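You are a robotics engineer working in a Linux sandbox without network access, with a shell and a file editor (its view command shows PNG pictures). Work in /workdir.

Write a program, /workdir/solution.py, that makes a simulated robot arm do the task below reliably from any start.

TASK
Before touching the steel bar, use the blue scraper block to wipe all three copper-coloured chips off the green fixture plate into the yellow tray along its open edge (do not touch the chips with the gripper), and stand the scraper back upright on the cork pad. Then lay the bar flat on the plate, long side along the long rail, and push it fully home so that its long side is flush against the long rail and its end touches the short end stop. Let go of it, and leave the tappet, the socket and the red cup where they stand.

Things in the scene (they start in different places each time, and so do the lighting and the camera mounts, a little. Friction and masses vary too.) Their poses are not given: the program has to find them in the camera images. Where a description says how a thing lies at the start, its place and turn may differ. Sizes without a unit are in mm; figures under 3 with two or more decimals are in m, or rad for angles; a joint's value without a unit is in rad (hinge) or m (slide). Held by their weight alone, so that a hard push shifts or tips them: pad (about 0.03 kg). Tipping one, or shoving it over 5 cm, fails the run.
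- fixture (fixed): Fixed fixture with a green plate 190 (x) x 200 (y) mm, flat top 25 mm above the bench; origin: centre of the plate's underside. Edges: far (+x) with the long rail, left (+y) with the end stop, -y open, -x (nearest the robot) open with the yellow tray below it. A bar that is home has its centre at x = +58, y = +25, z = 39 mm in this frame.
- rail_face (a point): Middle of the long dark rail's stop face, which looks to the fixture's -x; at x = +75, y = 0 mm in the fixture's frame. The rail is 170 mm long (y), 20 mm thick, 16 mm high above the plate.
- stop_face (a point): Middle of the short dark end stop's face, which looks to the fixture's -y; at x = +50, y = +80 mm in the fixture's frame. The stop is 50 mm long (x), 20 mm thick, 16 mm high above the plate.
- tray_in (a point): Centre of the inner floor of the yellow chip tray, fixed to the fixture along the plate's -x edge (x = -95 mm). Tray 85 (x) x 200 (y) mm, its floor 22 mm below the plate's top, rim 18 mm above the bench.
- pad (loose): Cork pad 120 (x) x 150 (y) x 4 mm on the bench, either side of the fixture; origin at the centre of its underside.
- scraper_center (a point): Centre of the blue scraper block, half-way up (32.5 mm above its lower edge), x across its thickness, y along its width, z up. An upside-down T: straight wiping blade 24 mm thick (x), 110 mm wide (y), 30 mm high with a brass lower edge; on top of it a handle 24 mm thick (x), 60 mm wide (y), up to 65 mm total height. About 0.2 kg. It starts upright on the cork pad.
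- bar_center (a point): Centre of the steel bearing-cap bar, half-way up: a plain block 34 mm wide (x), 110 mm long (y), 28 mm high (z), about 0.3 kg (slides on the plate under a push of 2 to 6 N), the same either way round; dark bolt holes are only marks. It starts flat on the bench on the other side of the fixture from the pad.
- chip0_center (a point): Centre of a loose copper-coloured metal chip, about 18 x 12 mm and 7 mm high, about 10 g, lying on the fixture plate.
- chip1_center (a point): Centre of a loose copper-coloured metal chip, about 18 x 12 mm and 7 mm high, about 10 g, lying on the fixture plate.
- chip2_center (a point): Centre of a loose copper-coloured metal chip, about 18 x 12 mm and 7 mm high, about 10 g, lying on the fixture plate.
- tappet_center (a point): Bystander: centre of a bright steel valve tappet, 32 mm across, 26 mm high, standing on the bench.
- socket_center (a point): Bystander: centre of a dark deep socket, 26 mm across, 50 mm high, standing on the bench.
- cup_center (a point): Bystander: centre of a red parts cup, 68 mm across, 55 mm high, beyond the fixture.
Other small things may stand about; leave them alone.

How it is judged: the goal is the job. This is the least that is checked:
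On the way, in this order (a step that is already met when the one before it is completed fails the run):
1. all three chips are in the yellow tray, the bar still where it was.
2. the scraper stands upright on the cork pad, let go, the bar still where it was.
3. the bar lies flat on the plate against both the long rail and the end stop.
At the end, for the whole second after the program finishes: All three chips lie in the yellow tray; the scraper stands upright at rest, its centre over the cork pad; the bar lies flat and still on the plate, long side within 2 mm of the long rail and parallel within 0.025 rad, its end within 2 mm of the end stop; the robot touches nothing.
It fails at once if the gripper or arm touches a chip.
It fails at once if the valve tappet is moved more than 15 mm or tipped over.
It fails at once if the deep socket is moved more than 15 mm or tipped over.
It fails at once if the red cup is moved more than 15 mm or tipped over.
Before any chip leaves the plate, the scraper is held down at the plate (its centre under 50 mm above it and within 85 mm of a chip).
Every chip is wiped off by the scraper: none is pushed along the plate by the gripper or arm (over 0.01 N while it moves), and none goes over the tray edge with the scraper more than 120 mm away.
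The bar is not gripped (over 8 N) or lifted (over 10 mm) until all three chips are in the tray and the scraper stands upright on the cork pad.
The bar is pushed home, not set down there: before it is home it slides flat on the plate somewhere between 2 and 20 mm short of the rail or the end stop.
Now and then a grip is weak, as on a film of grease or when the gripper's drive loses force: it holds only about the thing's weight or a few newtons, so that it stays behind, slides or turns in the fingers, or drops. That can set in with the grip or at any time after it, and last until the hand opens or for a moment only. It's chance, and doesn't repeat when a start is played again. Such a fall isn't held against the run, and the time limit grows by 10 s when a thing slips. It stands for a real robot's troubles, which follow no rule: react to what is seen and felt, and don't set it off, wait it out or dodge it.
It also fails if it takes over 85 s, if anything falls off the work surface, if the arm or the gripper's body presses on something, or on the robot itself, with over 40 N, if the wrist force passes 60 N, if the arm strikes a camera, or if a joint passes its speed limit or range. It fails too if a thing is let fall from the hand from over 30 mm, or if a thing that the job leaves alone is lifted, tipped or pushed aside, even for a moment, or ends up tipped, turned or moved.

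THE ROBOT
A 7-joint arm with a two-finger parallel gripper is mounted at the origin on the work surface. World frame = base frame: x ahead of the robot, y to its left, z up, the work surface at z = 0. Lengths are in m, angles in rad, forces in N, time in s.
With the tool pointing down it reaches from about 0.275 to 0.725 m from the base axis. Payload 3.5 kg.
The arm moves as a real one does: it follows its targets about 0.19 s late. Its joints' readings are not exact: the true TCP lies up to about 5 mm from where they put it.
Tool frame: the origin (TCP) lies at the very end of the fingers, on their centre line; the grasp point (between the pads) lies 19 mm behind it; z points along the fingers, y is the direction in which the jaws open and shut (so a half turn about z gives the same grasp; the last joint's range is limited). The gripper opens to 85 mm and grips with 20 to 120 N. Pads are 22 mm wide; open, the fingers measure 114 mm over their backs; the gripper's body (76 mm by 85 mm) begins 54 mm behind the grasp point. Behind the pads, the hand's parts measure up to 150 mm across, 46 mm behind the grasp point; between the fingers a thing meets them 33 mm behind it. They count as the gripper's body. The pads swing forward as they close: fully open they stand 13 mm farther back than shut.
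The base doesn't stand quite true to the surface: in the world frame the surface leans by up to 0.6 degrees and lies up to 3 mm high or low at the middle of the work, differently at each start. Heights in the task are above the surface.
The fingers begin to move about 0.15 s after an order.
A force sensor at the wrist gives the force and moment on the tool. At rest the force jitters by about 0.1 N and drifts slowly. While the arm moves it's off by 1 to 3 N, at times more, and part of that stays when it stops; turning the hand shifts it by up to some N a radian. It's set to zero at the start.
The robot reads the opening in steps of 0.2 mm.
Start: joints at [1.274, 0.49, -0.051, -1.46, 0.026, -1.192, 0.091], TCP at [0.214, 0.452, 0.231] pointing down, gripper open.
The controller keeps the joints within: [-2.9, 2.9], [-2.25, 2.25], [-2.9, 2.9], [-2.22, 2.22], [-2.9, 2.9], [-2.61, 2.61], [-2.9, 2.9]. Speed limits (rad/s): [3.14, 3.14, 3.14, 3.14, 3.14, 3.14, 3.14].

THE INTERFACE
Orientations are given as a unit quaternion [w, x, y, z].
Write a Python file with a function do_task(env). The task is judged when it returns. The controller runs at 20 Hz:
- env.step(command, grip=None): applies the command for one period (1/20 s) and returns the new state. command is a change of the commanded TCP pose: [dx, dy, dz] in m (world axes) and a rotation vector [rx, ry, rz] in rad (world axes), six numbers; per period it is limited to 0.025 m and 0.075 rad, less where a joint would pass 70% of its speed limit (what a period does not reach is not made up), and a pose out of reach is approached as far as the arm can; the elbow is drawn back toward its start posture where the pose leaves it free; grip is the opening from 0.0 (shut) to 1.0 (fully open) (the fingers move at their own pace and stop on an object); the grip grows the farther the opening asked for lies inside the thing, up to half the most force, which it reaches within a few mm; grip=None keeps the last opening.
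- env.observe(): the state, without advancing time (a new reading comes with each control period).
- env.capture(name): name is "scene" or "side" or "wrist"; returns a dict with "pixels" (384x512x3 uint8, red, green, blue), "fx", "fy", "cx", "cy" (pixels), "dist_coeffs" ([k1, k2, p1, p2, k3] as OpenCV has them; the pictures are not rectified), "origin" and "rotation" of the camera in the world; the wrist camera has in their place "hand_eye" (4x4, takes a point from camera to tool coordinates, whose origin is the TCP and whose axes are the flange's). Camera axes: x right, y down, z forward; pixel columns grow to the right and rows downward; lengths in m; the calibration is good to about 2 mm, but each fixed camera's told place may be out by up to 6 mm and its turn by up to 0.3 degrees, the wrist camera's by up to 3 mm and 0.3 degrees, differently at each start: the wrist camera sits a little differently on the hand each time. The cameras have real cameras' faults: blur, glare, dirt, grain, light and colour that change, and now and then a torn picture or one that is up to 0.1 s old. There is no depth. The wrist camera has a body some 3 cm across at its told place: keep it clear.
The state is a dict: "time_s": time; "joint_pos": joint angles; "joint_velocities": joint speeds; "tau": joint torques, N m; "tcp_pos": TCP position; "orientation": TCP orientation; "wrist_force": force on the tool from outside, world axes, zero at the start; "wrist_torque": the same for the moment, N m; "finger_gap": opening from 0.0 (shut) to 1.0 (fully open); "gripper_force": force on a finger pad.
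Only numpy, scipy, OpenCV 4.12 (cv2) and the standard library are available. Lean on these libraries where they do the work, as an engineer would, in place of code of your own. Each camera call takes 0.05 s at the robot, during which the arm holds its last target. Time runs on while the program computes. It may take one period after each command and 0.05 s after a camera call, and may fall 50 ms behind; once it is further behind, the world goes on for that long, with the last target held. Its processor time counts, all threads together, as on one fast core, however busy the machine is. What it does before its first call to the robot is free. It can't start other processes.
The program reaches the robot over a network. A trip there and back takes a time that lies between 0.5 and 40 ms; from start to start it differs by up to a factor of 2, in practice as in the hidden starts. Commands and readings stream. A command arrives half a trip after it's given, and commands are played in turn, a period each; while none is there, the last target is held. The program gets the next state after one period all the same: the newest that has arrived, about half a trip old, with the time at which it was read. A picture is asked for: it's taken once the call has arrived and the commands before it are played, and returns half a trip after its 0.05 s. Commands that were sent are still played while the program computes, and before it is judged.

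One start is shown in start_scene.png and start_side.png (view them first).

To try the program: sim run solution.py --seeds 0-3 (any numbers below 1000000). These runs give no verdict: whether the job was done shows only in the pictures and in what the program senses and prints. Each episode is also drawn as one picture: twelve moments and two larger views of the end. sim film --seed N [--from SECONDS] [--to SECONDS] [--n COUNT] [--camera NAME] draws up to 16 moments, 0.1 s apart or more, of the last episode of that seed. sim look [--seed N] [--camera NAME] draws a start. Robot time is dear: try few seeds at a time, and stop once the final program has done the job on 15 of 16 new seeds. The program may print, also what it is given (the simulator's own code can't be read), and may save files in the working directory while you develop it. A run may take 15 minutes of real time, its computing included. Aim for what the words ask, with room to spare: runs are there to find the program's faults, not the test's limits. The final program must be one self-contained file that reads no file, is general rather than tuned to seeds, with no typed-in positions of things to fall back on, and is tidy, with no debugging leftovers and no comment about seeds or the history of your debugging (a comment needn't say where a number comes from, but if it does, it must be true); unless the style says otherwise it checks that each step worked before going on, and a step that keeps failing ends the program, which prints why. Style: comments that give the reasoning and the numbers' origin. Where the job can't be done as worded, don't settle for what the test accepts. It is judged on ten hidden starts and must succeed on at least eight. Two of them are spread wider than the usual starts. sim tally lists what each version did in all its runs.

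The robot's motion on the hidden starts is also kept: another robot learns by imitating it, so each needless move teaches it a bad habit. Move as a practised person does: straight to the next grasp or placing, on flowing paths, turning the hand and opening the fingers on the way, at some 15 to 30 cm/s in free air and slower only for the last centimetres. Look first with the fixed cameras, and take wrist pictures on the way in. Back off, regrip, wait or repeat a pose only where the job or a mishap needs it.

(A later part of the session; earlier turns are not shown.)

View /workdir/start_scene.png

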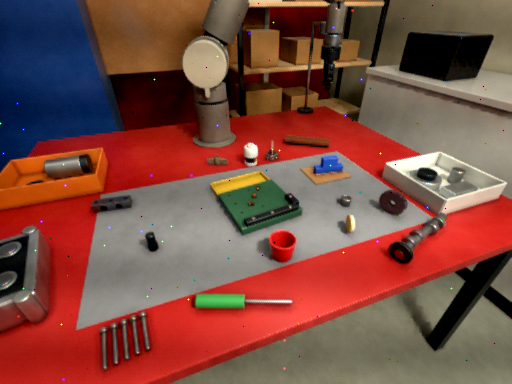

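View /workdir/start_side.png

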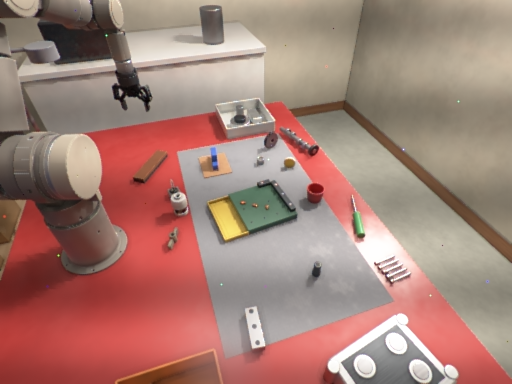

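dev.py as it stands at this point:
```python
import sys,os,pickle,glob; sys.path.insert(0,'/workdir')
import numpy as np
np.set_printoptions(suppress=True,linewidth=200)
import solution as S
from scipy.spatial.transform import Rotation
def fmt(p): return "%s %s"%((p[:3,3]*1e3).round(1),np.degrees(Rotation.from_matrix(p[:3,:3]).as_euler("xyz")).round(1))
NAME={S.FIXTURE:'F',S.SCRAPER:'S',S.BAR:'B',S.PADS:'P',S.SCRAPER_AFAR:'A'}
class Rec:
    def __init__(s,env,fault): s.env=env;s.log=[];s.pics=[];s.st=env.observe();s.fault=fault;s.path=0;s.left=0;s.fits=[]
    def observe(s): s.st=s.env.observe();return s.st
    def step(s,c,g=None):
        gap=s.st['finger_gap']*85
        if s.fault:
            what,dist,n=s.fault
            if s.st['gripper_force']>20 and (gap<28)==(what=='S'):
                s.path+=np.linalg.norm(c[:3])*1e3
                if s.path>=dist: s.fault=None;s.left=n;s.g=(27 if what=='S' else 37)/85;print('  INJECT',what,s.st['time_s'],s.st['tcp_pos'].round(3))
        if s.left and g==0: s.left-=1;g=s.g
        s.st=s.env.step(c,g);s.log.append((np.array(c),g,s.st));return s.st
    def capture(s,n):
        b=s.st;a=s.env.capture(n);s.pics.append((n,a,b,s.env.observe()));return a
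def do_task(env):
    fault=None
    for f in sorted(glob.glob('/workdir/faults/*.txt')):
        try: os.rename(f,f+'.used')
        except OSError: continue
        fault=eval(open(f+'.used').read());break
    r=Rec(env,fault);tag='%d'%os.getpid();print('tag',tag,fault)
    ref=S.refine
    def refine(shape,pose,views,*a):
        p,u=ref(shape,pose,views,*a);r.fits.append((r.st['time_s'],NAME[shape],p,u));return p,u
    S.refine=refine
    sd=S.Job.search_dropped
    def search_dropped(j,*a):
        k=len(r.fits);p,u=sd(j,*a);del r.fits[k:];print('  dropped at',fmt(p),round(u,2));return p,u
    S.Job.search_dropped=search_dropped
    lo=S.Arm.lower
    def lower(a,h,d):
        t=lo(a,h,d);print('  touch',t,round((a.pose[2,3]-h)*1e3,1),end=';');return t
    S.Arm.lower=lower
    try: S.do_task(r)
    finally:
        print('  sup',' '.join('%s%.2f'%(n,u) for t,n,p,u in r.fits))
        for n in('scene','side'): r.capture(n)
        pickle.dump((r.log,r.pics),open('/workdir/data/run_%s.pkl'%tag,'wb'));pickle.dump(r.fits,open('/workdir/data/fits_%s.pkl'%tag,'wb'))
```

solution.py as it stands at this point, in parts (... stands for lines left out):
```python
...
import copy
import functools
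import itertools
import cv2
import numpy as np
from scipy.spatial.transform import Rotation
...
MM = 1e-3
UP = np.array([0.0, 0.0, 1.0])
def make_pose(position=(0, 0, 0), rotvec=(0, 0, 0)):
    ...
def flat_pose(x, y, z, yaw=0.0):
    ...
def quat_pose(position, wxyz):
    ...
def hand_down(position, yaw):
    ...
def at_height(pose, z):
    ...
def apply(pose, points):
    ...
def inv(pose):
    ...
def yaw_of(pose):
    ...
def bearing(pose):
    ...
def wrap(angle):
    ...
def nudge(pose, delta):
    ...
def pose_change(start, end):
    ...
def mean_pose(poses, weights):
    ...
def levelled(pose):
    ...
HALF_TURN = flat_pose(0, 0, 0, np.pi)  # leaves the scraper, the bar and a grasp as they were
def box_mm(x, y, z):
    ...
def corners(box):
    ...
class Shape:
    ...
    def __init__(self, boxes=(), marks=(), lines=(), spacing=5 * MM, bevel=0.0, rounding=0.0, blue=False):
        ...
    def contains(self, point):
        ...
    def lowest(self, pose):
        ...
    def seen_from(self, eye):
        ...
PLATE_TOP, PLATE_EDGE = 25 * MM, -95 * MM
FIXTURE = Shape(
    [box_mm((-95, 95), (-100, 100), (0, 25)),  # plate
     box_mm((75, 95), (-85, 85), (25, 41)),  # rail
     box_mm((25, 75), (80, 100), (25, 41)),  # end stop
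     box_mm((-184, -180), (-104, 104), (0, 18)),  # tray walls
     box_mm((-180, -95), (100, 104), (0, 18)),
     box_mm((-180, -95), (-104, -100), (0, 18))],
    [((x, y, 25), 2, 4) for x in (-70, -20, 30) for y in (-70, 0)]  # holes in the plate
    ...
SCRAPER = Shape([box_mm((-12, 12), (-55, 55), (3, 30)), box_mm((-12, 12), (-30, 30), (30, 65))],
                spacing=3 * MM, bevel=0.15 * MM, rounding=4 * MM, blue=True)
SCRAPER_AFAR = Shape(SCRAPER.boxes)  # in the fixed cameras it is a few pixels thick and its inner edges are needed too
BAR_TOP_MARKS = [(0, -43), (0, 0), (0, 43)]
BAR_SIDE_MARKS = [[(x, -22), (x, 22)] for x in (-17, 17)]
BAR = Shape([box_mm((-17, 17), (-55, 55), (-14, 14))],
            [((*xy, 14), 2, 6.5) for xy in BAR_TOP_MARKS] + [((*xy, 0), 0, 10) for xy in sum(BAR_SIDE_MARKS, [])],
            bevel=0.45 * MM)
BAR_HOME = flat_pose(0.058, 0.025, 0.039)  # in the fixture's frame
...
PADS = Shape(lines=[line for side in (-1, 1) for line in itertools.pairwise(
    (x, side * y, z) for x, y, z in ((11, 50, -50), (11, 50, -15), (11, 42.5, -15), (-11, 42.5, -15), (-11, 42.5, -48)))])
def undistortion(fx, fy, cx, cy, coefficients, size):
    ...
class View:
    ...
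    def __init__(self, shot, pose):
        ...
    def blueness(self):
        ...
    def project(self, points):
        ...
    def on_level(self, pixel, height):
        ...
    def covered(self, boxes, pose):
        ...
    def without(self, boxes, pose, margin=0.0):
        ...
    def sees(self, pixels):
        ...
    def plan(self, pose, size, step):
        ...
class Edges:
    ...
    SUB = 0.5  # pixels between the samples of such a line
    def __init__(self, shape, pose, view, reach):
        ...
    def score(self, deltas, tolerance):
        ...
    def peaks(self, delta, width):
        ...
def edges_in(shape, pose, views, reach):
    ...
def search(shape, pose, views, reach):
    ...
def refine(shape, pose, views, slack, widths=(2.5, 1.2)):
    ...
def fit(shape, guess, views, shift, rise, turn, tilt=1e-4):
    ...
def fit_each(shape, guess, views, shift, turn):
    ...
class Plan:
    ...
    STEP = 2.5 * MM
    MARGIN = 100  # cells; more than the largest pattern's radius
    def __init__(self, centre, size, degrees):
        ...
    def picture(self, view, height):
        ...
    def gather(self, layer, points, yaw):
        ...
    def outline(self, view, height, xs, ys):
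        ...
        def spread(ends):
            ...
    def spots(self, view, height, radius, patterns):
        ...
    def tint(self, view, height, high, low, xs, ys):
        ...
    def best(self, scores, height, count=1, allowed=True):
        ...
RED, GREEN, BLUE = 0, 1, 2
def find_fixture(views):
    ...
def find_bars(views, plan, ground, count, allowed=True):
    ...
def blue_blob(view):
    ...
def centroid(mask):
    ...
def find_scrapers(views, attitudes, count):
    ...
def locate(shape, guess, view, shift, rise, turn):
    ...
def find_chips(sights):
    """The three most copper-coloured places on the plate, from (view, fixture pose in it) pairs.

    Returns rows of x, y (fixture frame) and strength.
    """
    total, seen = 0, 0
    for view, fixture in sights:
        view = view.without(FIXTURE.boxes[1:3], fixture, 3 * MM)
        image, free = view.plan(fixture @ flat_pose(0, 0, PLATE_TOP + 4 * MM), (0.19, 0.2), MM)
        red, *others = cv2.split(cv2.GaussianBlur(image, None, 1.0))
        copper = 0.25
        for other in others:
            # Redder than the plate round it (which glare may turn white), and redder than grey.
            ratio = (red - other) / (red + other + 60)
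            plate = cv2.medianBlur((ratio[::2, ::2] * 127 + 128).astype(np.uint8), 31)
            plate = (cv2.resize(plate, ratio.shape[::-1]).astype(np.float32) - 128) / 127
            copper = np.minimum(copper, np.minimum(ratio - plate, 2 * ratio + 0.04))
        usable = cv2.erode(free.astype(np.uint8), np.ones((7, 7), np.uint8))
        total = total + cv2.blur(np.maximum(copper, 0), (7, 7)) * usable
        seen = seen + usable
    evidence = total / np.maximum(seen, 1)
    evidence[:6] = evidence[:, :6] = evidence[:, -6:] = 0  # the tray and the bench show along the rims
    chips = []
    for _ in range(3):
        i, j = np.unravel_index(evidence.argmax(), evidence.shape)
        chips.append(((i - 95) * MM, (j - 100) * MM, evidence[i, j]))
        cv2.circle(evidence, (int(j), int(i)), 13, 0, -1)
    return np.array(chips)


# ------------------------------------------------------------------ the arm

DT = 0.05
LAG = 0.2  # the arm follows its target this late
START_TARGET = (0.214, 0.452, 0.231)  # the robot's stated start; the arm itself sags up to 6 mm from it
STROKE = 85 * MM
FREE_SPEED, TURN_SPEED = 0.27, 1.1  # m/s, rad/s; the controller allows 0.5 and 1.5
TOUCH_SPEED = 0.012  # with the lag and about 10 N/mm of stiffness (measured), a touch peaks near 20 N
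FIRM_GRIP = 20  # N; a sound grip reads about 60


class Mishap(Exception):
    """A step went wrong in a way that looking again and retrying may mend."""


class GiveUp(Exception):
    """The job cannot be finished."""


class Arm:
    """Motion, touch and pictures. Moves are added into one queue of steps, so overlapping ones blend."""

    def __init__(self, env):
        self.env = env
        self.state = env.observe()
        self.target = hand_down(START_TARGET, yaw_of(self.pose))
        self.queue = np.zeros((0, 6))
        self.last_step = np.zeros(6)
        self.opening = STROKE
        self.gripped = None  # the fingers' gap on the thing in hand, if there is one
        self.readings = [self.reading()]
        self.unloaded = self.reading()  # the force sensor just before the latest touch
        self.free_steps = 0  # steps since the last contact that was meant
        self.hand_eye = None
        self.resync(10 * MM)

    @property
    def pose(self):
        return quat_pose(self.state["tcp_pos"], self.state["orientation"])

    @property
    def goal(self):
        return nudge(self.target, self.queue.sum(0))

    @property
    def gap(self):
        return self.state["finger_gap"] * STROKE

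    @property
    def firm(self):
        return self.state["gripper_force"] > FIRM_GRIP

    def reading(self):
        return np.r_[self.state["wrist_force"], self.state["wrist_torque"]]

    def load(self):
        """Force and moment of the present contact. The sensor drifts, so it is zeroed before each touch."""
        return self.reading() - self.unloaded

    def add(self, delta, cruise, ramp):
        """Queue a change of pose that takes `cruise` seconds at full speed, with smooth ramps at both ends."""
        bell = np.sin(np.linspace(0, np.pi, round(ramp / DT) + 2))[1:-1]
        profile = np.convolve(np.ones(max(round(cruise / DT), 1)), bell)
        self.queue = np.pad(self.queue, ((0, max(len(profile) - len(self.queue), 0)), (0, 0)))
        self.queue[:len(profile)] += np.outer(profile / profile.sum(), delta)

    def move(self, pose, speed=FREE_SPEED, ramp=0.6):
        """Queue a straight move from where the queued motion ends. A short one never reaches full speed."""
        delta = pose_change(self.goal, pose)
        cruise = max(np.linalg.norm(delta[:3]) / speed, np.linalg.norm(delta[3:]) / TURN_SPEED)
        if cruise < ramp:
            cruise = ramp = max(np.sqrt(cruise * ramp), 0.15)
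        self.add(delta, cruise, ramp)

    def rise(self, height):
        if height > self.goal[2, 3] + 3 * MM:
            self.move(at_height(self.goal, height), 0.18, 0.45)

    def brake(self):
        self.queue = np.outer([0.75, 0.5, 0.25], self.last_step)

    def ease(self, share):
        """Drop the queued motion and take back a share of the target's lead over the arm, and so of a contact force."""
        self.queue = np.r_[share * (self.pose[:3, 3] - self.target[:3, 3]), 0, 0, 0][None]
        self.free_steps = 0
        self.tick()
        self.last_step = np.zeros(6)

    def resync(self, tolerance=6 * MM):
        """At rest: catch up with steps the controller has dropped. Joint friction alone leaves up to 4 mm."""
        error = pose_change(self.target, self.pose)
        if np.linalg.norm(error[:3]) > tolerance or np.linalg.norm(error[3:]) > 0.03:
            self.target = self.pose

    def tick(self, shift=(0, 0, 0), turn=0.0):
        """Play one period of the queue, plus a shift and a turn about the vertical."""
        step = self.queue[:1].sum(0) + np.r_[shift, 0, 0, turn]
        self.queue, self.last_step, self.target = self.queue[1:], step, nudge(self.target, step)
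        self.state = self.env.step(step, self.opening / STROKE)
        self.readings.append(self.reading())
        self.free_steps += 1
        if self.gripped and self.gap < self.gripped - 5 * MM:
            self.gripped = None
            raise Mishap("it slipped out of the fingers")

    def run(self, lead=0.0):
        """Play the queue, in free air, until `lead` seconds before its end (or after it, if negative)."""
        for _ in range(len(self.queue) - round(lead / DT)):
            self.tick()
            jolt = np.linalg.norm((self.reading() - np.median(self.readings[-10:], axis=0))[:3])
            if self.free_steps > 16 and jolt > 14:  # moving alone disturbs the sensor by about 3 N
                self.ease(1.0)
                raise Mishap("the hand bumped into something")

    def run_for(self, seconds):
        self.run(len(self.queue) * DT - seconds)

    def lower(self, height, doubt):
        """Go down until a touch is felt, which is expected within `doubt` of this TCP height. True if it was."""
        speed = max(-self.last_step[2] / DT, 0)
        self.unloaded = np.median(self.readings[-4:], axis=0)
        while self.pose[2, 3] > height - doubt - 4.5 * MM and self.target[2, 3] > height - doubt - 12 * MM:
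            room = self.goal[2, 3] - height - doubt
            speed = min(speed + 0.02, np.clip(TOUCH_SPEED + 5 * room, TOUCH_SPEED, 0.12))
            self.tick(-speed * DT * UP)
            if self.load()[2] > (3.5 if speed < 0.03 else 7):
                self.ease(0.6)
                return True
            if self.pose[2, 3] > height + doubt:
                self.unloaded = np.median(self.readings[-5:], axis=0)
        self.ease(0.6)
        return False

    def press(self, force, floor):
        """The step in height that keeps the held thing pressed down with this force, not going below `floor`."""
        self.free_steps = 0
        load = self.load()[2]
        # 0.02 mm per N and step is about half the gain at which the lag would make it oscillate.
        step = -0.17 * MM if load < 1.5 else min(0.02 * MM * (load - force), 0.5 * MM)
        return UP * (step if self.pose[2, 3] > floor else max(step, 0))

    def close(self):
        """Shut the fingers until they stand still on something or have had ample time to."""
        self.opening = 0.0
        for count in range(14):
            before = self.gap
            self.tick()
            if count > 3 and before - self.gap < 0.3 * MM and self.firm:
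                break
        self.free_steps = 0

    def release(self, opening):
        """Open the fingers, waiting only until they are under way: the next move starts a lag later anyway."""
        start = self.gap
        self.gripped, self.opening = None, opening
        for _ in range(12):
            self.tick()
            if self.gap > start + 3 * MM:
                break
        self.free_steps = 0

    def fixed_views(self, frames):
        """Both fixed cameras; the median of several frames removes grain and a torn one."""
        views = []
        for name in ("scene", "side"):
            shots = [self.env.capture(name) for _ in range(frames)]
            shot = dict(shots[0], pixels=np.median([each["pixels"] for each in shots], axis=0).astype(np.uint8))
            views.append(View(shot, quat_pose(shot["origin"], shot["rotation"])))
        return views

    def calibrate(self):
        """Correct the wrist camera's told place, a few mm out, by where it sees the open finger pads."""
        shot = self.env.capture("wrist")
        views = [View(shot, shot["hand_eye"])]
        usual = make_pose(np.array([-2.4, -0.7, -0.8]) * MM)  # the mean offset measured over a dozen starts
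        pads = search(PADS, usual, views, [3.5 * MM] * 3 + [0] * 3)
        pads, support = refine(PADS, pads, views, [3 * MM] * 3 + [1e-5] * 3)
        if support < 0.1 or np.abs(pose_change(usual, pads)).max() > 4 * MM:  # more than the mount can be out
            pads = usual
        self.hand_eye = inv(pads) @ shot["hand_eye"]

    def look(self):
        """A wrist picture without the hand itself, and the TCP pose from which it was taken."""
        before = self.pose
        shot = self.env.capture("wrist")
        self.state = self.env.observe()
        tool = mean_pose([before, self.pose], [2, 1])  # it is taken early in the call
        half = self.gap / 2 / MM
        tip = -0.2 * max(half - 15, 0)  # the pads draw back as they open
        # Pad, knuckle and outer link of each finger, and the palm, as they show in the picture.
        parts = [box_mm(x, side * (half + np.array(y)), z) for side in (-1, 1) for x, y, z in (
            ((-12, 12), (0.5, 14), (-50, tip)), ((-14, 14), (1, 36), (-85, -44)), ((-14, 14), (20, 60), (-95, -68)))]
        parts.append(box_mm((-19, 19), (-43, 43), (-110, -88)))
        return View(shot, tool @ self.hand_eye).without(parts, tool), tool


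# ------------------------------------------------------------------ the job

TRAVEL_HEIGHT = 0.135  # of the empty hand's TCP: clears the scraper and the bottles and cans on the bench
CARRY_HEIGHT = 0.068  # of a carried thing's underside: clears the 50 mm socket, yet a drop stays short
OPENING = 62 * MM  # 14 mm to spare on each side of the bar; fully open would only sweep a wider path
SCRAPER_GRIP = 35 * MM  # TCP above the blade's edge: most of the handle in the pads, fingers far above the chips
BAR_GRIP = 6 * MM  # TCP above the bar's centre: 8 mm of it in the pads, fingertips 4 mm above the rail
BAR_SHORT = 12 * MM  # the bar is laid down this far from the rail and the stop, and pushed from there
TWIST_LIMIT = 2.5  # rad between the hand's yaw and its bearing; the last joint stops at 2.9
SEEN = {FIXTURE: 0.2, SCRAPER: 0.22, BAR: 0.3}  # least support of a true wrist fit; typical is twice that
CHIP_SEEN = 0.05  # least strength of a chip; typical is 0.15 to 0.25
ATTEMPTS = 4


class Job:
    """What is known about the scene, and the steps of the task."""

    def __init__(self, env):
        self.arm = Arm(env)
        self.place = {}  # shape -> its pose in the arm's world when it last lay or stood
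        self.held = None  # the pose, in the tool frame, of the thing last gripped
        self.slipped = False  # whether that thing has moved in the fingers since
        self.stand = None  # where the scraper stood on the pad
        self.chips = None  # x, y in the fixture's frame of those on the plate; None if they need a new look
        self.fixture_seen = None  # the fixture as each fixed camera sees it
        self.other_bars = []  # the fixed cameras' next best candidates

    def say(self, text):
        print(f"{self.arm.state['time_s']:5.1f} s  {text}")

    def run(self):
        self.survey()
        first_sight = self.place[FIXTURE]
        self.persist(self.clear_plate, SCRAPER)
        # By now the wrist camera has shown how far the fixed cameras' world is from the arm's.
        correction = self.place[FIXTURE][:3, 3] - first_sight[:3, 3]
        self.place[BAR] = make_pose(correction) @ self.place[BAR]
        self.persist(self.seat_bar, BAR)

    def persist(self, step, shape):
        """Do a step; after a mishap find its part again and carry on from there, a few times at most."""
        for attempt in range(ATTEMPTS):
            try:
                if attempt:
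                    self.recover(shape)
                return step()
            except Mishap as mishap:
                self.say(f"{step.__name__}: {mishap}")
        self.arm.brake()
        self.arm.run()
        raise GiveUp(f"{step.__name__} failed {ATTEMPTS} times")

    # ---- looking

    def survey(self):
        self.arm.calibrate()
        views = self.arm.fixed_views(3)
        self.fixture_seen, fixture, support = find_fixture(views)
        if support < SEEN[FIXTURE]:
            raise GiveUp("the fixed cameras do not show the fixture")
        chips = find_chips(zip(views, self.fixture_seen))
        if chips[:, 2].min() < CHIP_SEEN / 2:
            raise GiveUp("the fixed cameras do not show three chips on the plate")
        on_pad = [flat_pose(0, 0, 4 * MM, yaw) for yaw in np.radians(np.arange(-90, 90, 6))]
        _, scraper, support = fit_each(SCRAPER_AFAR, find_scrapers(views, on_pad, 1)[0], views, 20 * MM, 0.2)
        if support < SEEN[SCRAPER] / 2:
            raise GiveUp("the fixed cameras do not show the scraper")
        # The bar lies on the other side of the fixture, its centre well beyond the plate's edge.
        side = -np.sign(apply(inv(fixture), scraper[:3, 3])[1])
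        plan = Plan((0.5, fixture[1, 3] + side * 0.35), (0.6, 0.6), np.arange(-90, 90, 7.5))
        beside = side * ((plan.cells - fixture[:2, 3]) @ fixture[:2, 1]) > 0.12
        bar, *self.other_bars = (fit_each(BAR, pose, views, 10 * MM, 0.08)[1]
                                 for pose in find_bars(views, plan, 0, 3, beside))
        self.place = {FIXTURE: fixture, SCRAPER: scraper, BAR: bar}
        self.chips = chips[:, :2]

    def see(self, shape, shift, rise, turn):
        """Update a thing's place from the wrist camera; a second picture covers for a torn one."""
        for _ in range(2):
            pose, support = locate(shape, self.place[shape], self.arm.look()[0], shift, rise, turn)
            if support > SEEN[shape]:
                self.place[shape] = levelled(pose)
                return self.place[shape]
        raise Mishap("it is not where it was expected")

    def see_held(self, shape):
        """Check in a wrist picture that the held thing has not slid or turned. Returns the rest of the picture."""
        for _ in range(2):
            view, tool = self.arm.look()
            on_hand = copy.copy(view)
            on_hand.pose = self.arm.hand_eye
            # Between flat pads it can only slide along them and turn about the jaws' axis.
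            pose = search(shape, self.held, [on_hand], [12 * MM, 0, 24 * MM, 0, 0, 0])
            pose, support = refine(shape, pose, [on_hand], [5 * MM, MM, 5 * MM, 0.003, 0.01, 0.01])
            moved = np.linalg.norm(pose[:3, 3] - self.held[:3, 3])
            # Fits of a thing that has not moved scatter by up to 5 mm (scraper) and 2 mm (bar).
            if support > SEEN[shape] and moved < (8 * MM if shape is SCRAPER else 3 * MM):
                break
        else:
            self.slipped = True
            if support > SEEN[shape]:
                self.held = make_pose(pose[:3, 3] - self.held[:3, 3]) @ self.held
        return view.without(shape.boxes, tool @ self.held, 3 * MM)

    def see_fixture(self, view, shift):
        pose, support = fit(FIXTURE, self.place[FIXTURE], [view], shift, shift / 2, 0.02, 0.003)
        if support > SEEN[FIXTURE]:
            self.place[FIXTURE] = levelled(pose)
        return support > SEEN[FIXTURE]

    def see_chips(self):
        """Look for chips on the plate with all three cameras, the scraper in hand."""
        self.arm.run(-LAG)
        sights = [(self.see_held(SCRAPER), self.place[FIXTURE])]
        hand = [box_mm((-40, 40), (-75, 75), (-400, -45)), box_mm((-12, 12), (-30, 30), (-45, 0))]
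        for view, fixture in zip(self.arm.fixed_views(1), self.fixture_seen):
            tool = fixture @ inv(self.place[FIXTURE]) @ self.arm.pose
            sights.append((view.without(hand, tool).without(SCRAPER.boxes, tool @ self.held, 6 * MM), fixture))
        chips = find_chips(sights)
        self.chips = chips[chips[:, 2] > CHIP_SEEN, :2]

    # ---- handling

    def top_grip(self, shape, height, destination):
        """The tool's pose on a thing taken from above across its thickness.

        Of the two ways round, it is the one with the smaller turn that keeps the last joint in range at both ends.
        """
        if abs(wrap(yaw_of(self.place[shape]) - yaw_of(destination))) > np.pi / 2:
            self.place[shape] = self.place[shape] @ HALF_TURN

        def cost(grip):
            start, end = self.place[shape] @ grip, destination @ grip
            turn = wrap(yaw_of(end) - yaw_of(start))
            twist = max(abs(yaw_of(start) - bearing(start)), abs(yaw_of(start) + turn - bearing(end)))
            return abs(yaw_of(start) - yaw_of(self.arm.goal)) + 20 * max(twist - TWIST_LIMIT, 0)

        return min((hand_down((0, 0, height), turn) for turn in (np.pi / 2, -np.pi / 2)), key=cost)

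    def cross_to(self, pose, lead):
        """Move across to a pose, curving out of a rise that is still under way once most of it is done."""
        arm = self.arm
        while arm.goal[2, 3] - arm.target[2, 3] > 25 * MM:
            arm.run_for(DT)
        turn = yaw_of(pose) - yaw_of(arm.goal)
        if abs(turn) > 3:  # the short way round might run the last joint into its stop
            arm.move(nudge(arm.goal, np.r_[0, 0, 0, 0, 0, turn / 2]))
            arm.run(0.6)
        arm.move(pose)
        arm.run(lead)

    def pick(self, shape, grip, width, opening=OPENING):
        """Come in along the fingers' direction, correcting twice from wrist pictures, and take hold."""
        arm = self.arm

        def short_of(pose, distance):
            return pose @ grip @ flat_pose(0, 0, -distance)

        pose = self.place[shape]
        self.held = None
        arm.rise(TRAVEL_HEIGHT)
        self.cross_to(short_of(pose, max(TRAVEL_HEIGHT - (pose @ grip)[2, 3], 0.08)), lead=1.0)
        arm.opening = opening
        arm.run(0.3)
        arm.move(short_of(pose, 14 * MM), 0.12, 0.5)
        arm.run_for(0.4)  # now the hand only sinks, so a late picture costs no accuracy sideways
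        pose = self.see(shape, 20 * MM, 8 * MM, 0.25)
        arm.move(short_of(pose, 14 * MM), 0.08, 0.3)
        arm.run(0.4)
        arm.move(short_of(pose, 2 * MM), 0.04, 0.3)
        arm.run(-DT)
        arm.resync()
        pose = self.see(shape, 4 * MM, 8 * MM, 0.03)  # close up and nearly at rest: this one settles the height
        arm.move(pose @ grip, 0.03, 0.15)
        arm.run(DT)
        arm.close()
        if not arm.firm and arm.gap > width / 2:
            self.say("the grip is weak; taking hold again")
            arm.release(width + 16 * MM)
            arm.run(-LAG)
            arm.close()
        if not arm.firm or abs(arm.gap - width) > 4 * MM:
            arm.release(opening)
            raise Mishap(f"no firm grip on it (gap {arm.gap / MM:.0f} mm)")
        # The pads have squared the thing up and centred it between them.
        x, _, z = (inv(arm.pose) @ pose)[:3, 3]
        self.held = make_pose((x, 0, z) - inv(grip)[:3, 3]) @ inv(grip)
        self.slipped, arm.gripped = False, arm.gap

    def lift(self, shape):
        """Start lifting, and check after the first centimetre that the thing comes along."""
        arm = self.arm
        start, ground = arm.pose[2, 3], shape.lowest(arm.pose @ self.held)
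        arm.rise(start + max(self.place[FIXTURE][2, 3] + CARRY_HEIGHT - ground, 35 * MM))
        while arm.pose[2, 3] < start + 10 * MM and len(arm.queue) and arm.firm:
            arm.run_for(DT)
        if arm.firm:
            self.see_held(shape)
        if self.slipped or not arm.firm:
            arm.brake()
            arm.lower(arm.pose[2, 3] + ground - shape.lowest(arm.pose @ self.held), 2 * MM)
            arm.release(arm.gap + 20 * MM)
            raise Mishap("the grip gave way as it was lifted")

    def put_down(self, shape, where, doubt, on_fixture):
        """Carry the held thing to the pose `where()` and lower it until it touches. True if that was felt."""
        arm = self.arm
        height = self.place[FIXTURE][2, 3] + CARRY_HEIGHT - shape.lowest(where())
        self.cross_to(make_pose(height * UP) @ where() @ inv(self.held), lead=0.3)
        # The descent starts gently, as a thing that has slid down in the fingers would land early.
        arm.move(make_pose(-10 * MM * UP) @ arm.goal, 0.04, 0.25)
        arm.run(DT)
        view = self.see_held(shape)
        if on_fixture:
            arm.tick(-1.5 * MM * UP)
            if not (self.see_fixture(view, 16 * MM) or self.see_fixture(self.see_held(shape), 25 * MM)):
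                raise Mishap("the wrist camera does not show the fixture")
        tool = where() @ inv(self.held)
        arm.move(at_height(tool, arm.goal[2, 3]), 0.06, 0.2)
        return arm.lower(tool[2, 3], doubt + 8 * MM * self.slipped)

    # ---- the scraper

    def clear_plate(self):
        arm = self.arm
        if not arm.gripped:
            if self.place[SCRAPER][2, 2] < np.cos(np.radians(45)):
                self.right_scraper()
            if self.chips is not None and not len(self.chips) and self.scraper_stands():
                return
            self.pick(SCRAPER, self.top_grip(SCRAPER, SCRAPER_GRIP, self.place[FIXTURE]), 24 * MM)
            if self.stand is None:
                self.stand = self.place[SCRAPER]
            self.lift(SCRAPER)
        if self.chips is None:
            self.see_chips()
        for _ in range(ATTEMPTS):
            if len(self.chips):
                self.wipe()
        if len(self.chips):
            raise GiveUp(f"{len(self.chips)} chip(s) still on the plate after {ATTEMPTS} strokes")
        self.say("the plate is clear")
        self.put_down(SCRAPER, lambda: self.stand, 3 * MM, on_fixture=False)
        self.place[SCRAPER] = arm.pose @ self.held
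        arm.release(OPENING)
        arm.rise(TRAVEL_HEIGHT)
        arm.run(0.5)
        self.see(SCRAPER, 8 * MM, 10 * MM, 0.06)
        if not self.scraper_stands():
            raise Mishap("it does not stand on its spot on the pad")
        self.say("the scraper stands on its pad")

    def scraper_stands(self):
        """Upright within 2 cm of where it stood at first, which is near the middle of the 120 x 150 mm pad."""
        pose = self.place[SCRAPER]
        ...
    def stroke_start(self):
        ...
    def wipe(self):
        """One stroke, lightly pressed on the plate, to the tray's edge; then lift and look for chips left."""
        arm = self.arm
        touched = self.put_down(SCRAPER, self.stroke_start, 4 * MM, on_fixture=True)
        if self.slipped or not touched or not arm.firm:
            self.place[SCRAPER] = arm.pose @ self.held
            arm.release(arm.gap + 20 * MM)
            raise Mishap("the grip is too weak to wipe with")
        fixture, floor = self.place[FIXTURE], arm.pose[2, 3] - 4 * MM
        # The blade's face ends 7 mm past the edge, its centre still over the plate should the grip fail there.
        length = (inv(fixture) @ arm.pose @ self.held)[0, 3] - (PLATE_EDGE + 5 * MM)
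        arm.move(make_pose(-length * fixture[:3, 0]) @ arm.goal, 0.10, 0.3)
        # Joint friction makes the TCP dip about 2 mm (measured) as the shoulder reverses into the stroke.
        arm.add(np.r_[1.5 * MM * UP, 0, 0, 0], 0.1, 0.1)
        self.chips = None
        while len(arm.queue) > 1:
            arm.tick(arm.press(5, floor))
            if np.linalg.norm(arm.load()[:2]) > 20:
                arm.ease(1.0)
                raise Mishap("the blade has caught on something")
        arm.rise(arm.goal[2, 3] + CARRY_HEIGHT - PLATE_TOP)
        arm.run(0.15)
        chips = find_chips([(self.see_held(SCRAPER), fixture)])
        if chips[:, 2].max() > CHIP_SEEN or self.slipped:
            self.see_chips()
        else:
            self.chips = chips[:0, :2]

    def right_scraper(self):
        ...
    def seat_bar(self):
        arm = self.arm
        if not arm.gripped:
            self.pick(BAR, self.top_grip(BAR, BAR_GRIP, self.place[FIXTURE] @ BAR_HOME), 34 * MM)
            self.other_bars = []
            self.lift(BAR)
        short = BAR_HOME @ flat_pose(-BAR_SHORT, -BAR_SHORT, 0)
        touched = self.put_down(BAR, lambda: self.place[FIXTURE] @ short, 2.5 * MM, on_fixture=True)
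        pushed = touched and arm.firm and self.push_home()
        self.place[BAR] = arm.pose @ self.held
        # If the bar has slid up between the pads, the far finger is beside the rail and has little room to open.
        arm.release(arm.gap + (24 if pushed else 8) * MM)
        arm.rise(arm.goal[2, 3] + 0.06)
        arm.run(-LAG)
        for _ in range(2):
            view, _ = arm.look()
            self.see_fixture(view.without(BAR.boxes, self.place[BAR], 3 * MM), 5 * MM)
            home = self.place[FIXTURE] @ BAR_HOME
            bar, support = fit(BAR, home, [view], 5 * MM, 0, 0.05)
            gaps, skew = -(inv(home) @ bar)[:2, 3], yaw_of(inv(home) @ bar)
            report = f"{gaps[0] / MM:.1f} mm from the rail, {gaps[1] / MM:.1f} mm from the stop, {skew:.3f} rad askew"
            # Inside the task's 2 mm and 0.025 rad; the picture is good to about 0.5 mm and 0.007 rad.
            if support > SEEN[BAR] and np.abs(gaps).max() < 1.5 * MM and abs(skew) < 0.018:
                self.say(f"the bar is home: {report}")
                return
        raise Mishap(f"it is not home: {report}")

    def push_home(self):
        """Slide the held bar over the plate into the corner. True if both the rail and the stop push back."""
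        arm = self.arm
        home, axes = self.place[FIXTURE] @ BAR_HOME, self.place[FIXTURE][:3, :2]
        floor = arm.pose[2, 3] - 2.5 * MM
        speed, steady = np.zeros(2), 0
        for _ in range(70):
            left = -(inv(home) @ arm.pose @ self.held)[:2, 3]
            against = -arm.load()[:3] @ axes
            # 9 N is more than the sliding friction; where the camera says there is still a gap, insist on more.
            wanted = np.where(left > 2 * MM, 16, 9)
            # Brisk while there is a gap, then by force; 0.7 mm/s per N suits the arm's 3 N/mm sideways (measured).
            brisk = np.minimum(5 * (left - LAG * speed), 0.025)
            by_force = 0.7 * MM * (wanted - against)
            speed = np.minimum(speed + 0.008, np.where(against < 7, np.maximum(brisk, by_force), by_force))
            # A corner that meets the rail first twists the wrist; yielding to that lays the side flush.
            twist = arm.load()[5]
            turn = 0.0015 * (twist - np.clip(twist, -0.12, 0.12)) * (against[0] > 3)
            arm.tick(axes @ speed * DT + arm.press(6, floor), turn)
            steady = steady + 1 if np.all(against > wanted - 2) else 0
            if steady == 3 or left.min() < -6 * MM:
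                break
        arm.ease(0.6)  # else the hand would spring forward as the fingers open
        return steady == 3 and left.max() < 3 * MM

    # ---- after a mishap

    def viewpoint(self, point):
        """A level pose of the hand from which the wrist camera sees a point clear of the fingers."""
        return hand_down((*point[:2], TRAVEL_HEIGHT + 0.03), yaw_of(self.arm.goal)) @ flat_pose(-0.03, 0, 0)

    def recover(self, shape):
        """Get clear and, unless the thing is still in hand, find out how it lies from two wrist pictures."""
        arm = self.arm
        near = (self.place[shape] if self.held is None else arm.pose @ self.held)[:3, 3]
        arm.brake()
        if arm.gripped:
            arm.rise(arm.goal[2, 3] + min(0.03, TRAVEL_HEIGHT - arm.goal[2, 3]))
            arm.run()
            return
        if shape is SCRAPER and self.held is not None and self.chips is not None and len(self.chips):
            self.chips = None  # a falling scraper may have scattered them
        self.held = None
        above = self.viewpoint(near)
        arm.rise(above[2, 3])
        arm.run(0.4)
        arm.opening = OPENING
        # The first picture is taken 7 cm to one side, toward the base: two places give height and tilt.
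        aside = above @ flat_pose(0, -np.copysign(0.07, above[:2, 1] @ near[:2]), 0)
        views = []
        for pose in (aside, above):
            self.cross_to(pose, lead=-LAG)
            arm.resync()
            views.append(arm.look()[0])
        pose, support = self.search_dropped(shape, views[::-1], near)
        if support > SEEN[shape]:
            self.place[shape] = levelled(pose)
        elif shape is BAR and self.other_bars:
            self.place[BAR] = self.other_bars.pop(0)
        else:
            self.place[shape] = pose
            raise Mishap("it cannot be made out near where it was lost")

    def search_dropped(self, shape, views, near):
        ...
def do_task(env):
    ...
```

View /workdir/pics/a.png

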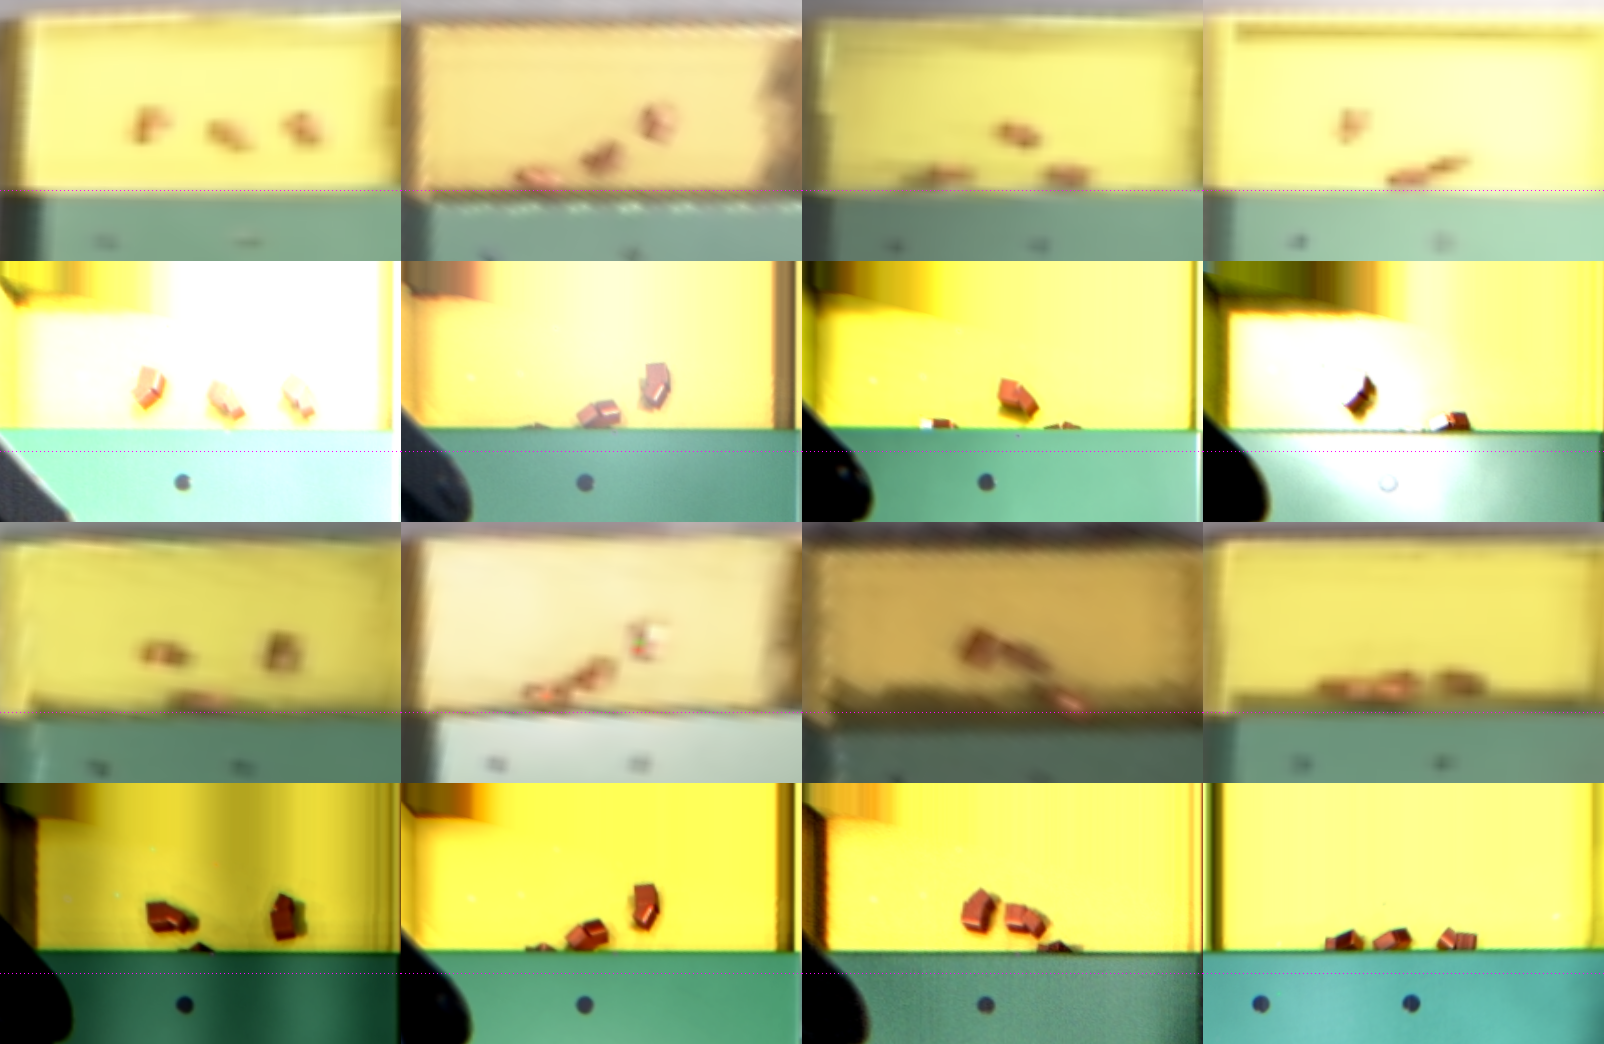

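```bash
cd /workdir; python3 - <<'E'
s=open('solution.py').read()
def rep(a,b):
    global s
    assert s.count(a)==1,(s.count(a),a)
    s=s.replace(a,b)
rep('''class GiveUp(Exception):''','''class Slip(Mishap):
    """The grip failed; the thing may well be lying just where it was."""


class GiveUp(Exception):''')
rep('raise Mishap("it slipped out of the fingers")','raise Slip("it slipped out of the fingers")')
rep('raise Mishap("the grip gave way as it was lifted")','raise Slip("the grip gave way as it was lifted")')
rep('''        self.readings = [self.reading()]
''','''        self.last_firm = self.pose  # where the hand was when the grip last felt sound
        self.readings = [self.reading()]
''')
rep('''        self.free_steps += 1
''','''        self.free_steps += 1
        if self.gripped and self.firm and self.gap > self.gripped - MM:
            self.last_firm = self.pose
''')
rep('''        for attempt in range(ATTEMPTS):
            try:
                if attempt:
                    self.recover(shape)
                return step()
            except Mishap as mishap:
                self.say(f"{step.__name__}: {mishap}")
''','''        trouble = None
        for _ in range(ATTEMPTS):
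            try:
                if trouble:
                    self.recover(shape, trouble)
                return step()
            except Mishap as mishap:
                trouble = mishap
                self.say(f"{step.__name__}: {mishap}")
''')
rep('''raise GiveUp(f"{step.__name__} failed {ATTEMPTS} times")''','''raise GiveUp(f"{step.__name__} failed {ATTEMPTS} times, the last because {trouble}")''')
rep('''        arm.rise(TRAVEL_HEIGHT)
        self.cross_to(short_of(pose, max(TRAVEL_HEIGHT - (pose @ grip)[2, 3], 0.08)), lead=1.0)
        arm.opening = opening
        arm.run(0.3)
        arm.move(short_of(pose, 14 * MM), 0.12, 0.5)
        arm.run_for(0.4)  # now the hand only sinks, so a late picture costs no accuracy sideways
        pose = self.see(shape, 20 * MM, 8 * MM, 0.25)
        arm.move(short_of(pose, 14 * MM), 0.08, 0.3)
        arm.run(0.4)
        arm.move(short_of(pose, 2 * MM), 0.04, 0.3)
''','''        offset = pose_change(pose @ grip, arm.goal)
        if np.linalg.norm(offset[:2]) > 10 * MM or np.linalg.norm(offset[3:]) > 0.1:  # else it is there, after a slip
            arm.rise(TRAVEL_HEIGHT)
            self.cross_to(short_of(pose, max(TRAVEL_HEIGHT - (pose @ grip)[2, 3], 0.08)), lead=1.0)
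            arm.opening = opening
            arm.run(0.3)
            arm.move(short_of(pose, 14 * MM), 0.12, 0.5)
            arm.run_for(0.4)  # now the hand only sinks, so a late picture costs no accuracy sideways
            pose = self.see(shape, 20 * MM, 8 * MM, 0.25)
        if np.linalg.norm(offset[:3]) > 20 * MM:
            arm.move(short_of(pose, 14 * MM), 0.08, 0.3)
            arm.run(0.4)
        arm.move(short_of(pose, 2 * MM), 0.04, 0.3)
''')
rep('''            self.place[SCRAPER] = arm.pose @ self.held
            arm.release(arm.gap + 20 * MM)
            raise Mishap("the grip is too weak to wipe with")
''','''            self.let_go(SCRAPER, arm.gap + 20 * MM)
            raise Slip("the grip is too weak to wipe with")
''')
rep('''        # The blade's face ends 7 mm past the edge, its centre still over the plate should the grip fail there.
        length = (inv(fixture) @ arm.pose @ self.held)[0, 3] - (PLATE_EDGE + 5 * MM)
        arm.move(make_pose(-length * fixture[:3, 0]) @ arm.goal, 0.10, 0.3)
''','''        # The blade's face ends 9 mm past the edge, its centre still over the plate should the grip fail there.
        # The stroke is brisk to the end, so that the chips land clear of the plate's side.
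        length = (inv(fixture) @ arm.pose @ self.held)[0, 3] - (PLATE_EDGE + 3 * MM)
        arm.move(make_pose(-length * fixture[:3, 0]) @ arm.goal, 0.16, 0.25)
''')
rep('''        while len(arm.queue) > 1:
            arm.tick(arm.press(5, floor))
''','''        while len(arm.queue):
            arm.tick(arm.press(5, floor))
            if not arm.firm:
                arm.ease(0.8)
                self.let_go(SCRAPER, arm.gap + 20 * MM)
                raise Slip("the grip gave way during the stroke")
''')
rep('''        arm.rise(arm.goal[2, 3] + CARRY_HEIGHT - PLATE_TOP)
''','''        self.place[SCRAPER] = levelled(arm.goal @ self.held)
        arm.rise(arm.goal[2, 3] + CARRY_HEIGHT - PLATE_TOP)
''')
rep('''        self.place[SCRAPER] = arm.pose @ self.held
        arm.release(OPENING)
''','''        self.let_go(SCRAPER, OPENING)
''')
rep('''        self.place[BAR] = arm.pose @ self.held
        # If the bar has slid up between the pads, the far finger is beside the rail and has little room to open.
        arm.release(arm.gap + (24 if pushed else 8) * MM)
''','''        # If the bar has slid up between the pads, the far finger is beside the rail and has little room to open.
        self.let_go(BAR, arm.gap + (24 if pushed else 8) * MM)
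''')
rep('''        raise Mishap(f"it is not home: {report}")''','''        raise Slip(f"it is not home: {report}" if support > SEEN[BAR] else "it is not home")''')
rep('''    # ---- the scraper
''','''    def let_go(self, shape, opening):
        self.place[shape], self.held = levelled(self.arm.pose @ self.held), None
        self.arm.release(opening)

    # ---- the scraper
''')
rep('''    def recover(self, shape):
        """Get clear and, unless the thing is still in hand, find out how it lies from two wrist pictures."""
        arm = self.arm
        near = (self.place[shape] if self.held is None else arm.pose @ self.held)[:3, 3]
''','''    def recover(self, shape, trouble):
        """Stop and, unless the thing is still in hand, find out how it lies."""
        arm = self.arm
        near = self.place[shape][:3, 3]
        if self.held is not None:  # a thing that drops flies on about half as far as the hand goes meanwhile
            near = (arm.last_firm @ self.held + arm.pose @ self.held)[:3, 3] / 2
''')
rep('''        if shape is SCRAPER and self.held is not None and self.chips is not None and len(self.chips):
            self.chips = None  # a falling scraper may have scattered them
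        self.held = None
''','''        self.held = None
        if isinstance(trouble, Slip) and np.linalg.norm((near - self.place[shape][:3, 3])[:2]) < 20 * MM:
            # Mostly it has simply stayed behind, which one look from here shows.
            arm.opening = OPENING
            arm.run(-LAG - DT)
            pose, support = fit(shape, self.place[shape], [arm.look()[0]], 6 * MM, 5 * MM, 0.06)
            if support > 1.4 * SEEN[shape]:
                self.place[shape] = levelled(pose)
                return
        if shape is SCRAPER and self.stand is not None:
            self.chips = None  # a falling scraper may have scattered them
''')
rep('''        for _ in range(70):
            left =''','''        for count in range(70):
            left =''')
rep('''            arm.tick(axes @ speed * DT + arm.press(6, floor), turn)
''','''            # For the first steps the peak of the touch is still dying away; rising for it would unseat the bar.
            arm.tick(axes @ speed * DT + arm.press(7, floor) * (count > 4), turn)
''')
rep('''                self.ease(0.6)
                return True''','''                self.ease(0.5)
                return True''')
rep('''        self.ease(0.6)
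        return False''','''        self.ease(0.5)
        return False''')
open('solution.py','w').write(s)

s=open('dev.py').read()
rep("        if s.fault:\n","        if s.fault and s.fault[0] in 'SB':\n")
rep("    try: S.do_task(r)","""    if fault and fault[0]=='T':
        lift=S.Job.lift
        def topple(j,shape):
            S.Job.lift=lift;lift(j,shape);a=j.arm;_,share,sign,yaw=fault
            p=j.stand[:3,3]*(1-share)+j.stroke_start()[:3,3]*share;p[2]=j.stand[2,3]+(.025 if share>.9 else 0)
            if share>.9:p[1]-=.02;p[0]-=.02
            T=S.flat_pose(*p,S.yaw_of(j.stand)+yaw)@S.make_pose((0,0,.010),(0,sign*.6,0))@S.inv(j.held)
            j.cross_to(S.make_pose((0,0,.05))@T,0);a.move(T,.08);a.run(-.3);a.release(.085);a.run(-.5)
            a.move(a.goal@S.flat_pose(0,0,-.07),.1);a.run(-.2);j.held=None;j.place[shape]=S.flat_pose(*p)
            raise S.Mishap('toppled on purpose')
        S.Job.lift=topple
    try: S.do_task(r)""")
open('dev.py','w').write(s)
E
rm faults/*; echo "('T',.3,1,0)" > faults/a.txt; echo "('T',.3,-1,0)" > faults/b.txt; echo "('B',2,8)" > faults/c.txt; sim run dev.py --seeds 16-18
```

```text
seed 16: ran (47.68 s, 1.69 s of it while the program computed)
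  peaks (forces smoothed over 0.04 s; joint_speed as a share of its limit): {'wrist_N': 25.31, 'joint_speed': 0.37}
  printed:
    tag 6728 ('B', 2, 8)
      6.0 s  clear_plate: it is not where it was expected
      dropped at [ 407.2 -389.1    5.1] [-0.  -0.  15.3] 0.46
      touch True -1.2; 17.0 s  the plate is clear
      touch True 0.0; 20.8 s  the scraper stands on its pad
      INJECT B 26.1417 [0.521 0.297 0.02 ]
     26.8 s  seat_bar: it slipped out of the fingers
     27.0 s  seat_bar: the hand bumped into something
      dropped at [504.5 290.   12.2] [-0.   0.  18.1] 0.64
     33.5 s  seat_bar: it slipped out of the fingers
      dropped at [481.6 281.9  12.1] [-0.   0.  17.7] 0.63
      touch True 0.2; 46.2 s  the bar is home: -0.2 mm from the rail, -0.1 mm from the stop, 0.002 rad askew
      sup P0.40 F0.36 F0.43 A0.51 A0.43 B0.32 B0.36 B0.22 B0.37 B0.18 B0.13 S0.33 S0.18 S0.18 S0.35 S0.48 S0.44 S0.47 F0.43 S0.35 S0.43 S0.44 B0.64 B0.56 B0.62 B0.56 B0.15 B0.61 B0.54 B0.53 B0.42 F0.37 F0.37 B0.41
seed 17: ran (56.05 s, 0.77 s of it while the program computed)
  peaks (forces smoothed over 0.04 s; joint_speed as a share of its limit): {'wrist_N': 17.53, 'joint_speed': 0.7}
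  printed:
    tag 6729 ('T', 0.3, 1, 0)
      9.6 s  clear_plate: toppled on purpose
      dropped at [525.2 277.8   6. ] [-24.4  83.4 -21.7] 0.33
      touch True 4.0;  touch True 2.2; 30.4 s  clear_plate: the grip gave way as it was lifted
      touch True -3.3; 38.4 s  the plate is clear
      touch True -0.6; 42.4 s  the scraper stands on its pad
      touch True -0.2; 54.6 s  the bar is home: -0.3 mm from the rail, 0.2 mm from the stop, -0.001 rad askew
      sup P0.34 F0.42 F0.28 A0.50 A0.38 B0.47 B0.31 B0.23 B0.05 B0.27 B0.08 S0.59 S0.52 S0.43 S0.35 S0.31 S0.29 S0.57 S0.47 S0.47 S0.48 S0.44 S0.43 S0.40 F0.38 S0.40 S0.44 S0.56 B0.55 B0.45 B0.43 B0.45 F0.42 F0.43 B0.61
seed 18: ran (54.44 s, 0.88 s of it while the program computed)
  peaks (forces smoothed over 0.04 s; joint_speed as a share of its limit): {'wrist_N': 22.15, 'joint_speed': 0.64}
  printed:
    tag 6731 ('T', 0.3, -1, 0)
     10.1 s  clear_plate: toppled on purpose
      dropped at [578.1 192.4  15.5] [-152.9   82.9   37.9] 0.45
      touch True 0.3;  touch True 3.0; 36.4 s  the plate is clear
      touch True -0.2; 40.2 s  the scraper stands on its pad
      touch True -1.1; 52.9 s  the bar is home: -0.1 mm from the rail, -0.1 mm from the stop, 0.001 rad askew
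      sup P0.28 F0.44 F0.45 A0.37 A0.45 B0.41 B0.51 B0.36 B0.22 B0.29 B0.21 S0.58 S0.56 S0.52 S0.49 S0.39 S0.49 S0.58 S0.57 S0.53 S0.54 S0.46 F0.27 S0.40 S0.54 S0.56 B0.61 B0.51 B0.44 B0.46 F0.30 F0.33 B0.60
seed 16 drawn, picture: /workdir/pics/film_34_16.png
seed 17 drawn, picture: /workdir/pics/film_34_17.png
seed 18 drawn, picture: /workdir/pics/film_34_18.png
3 run
```

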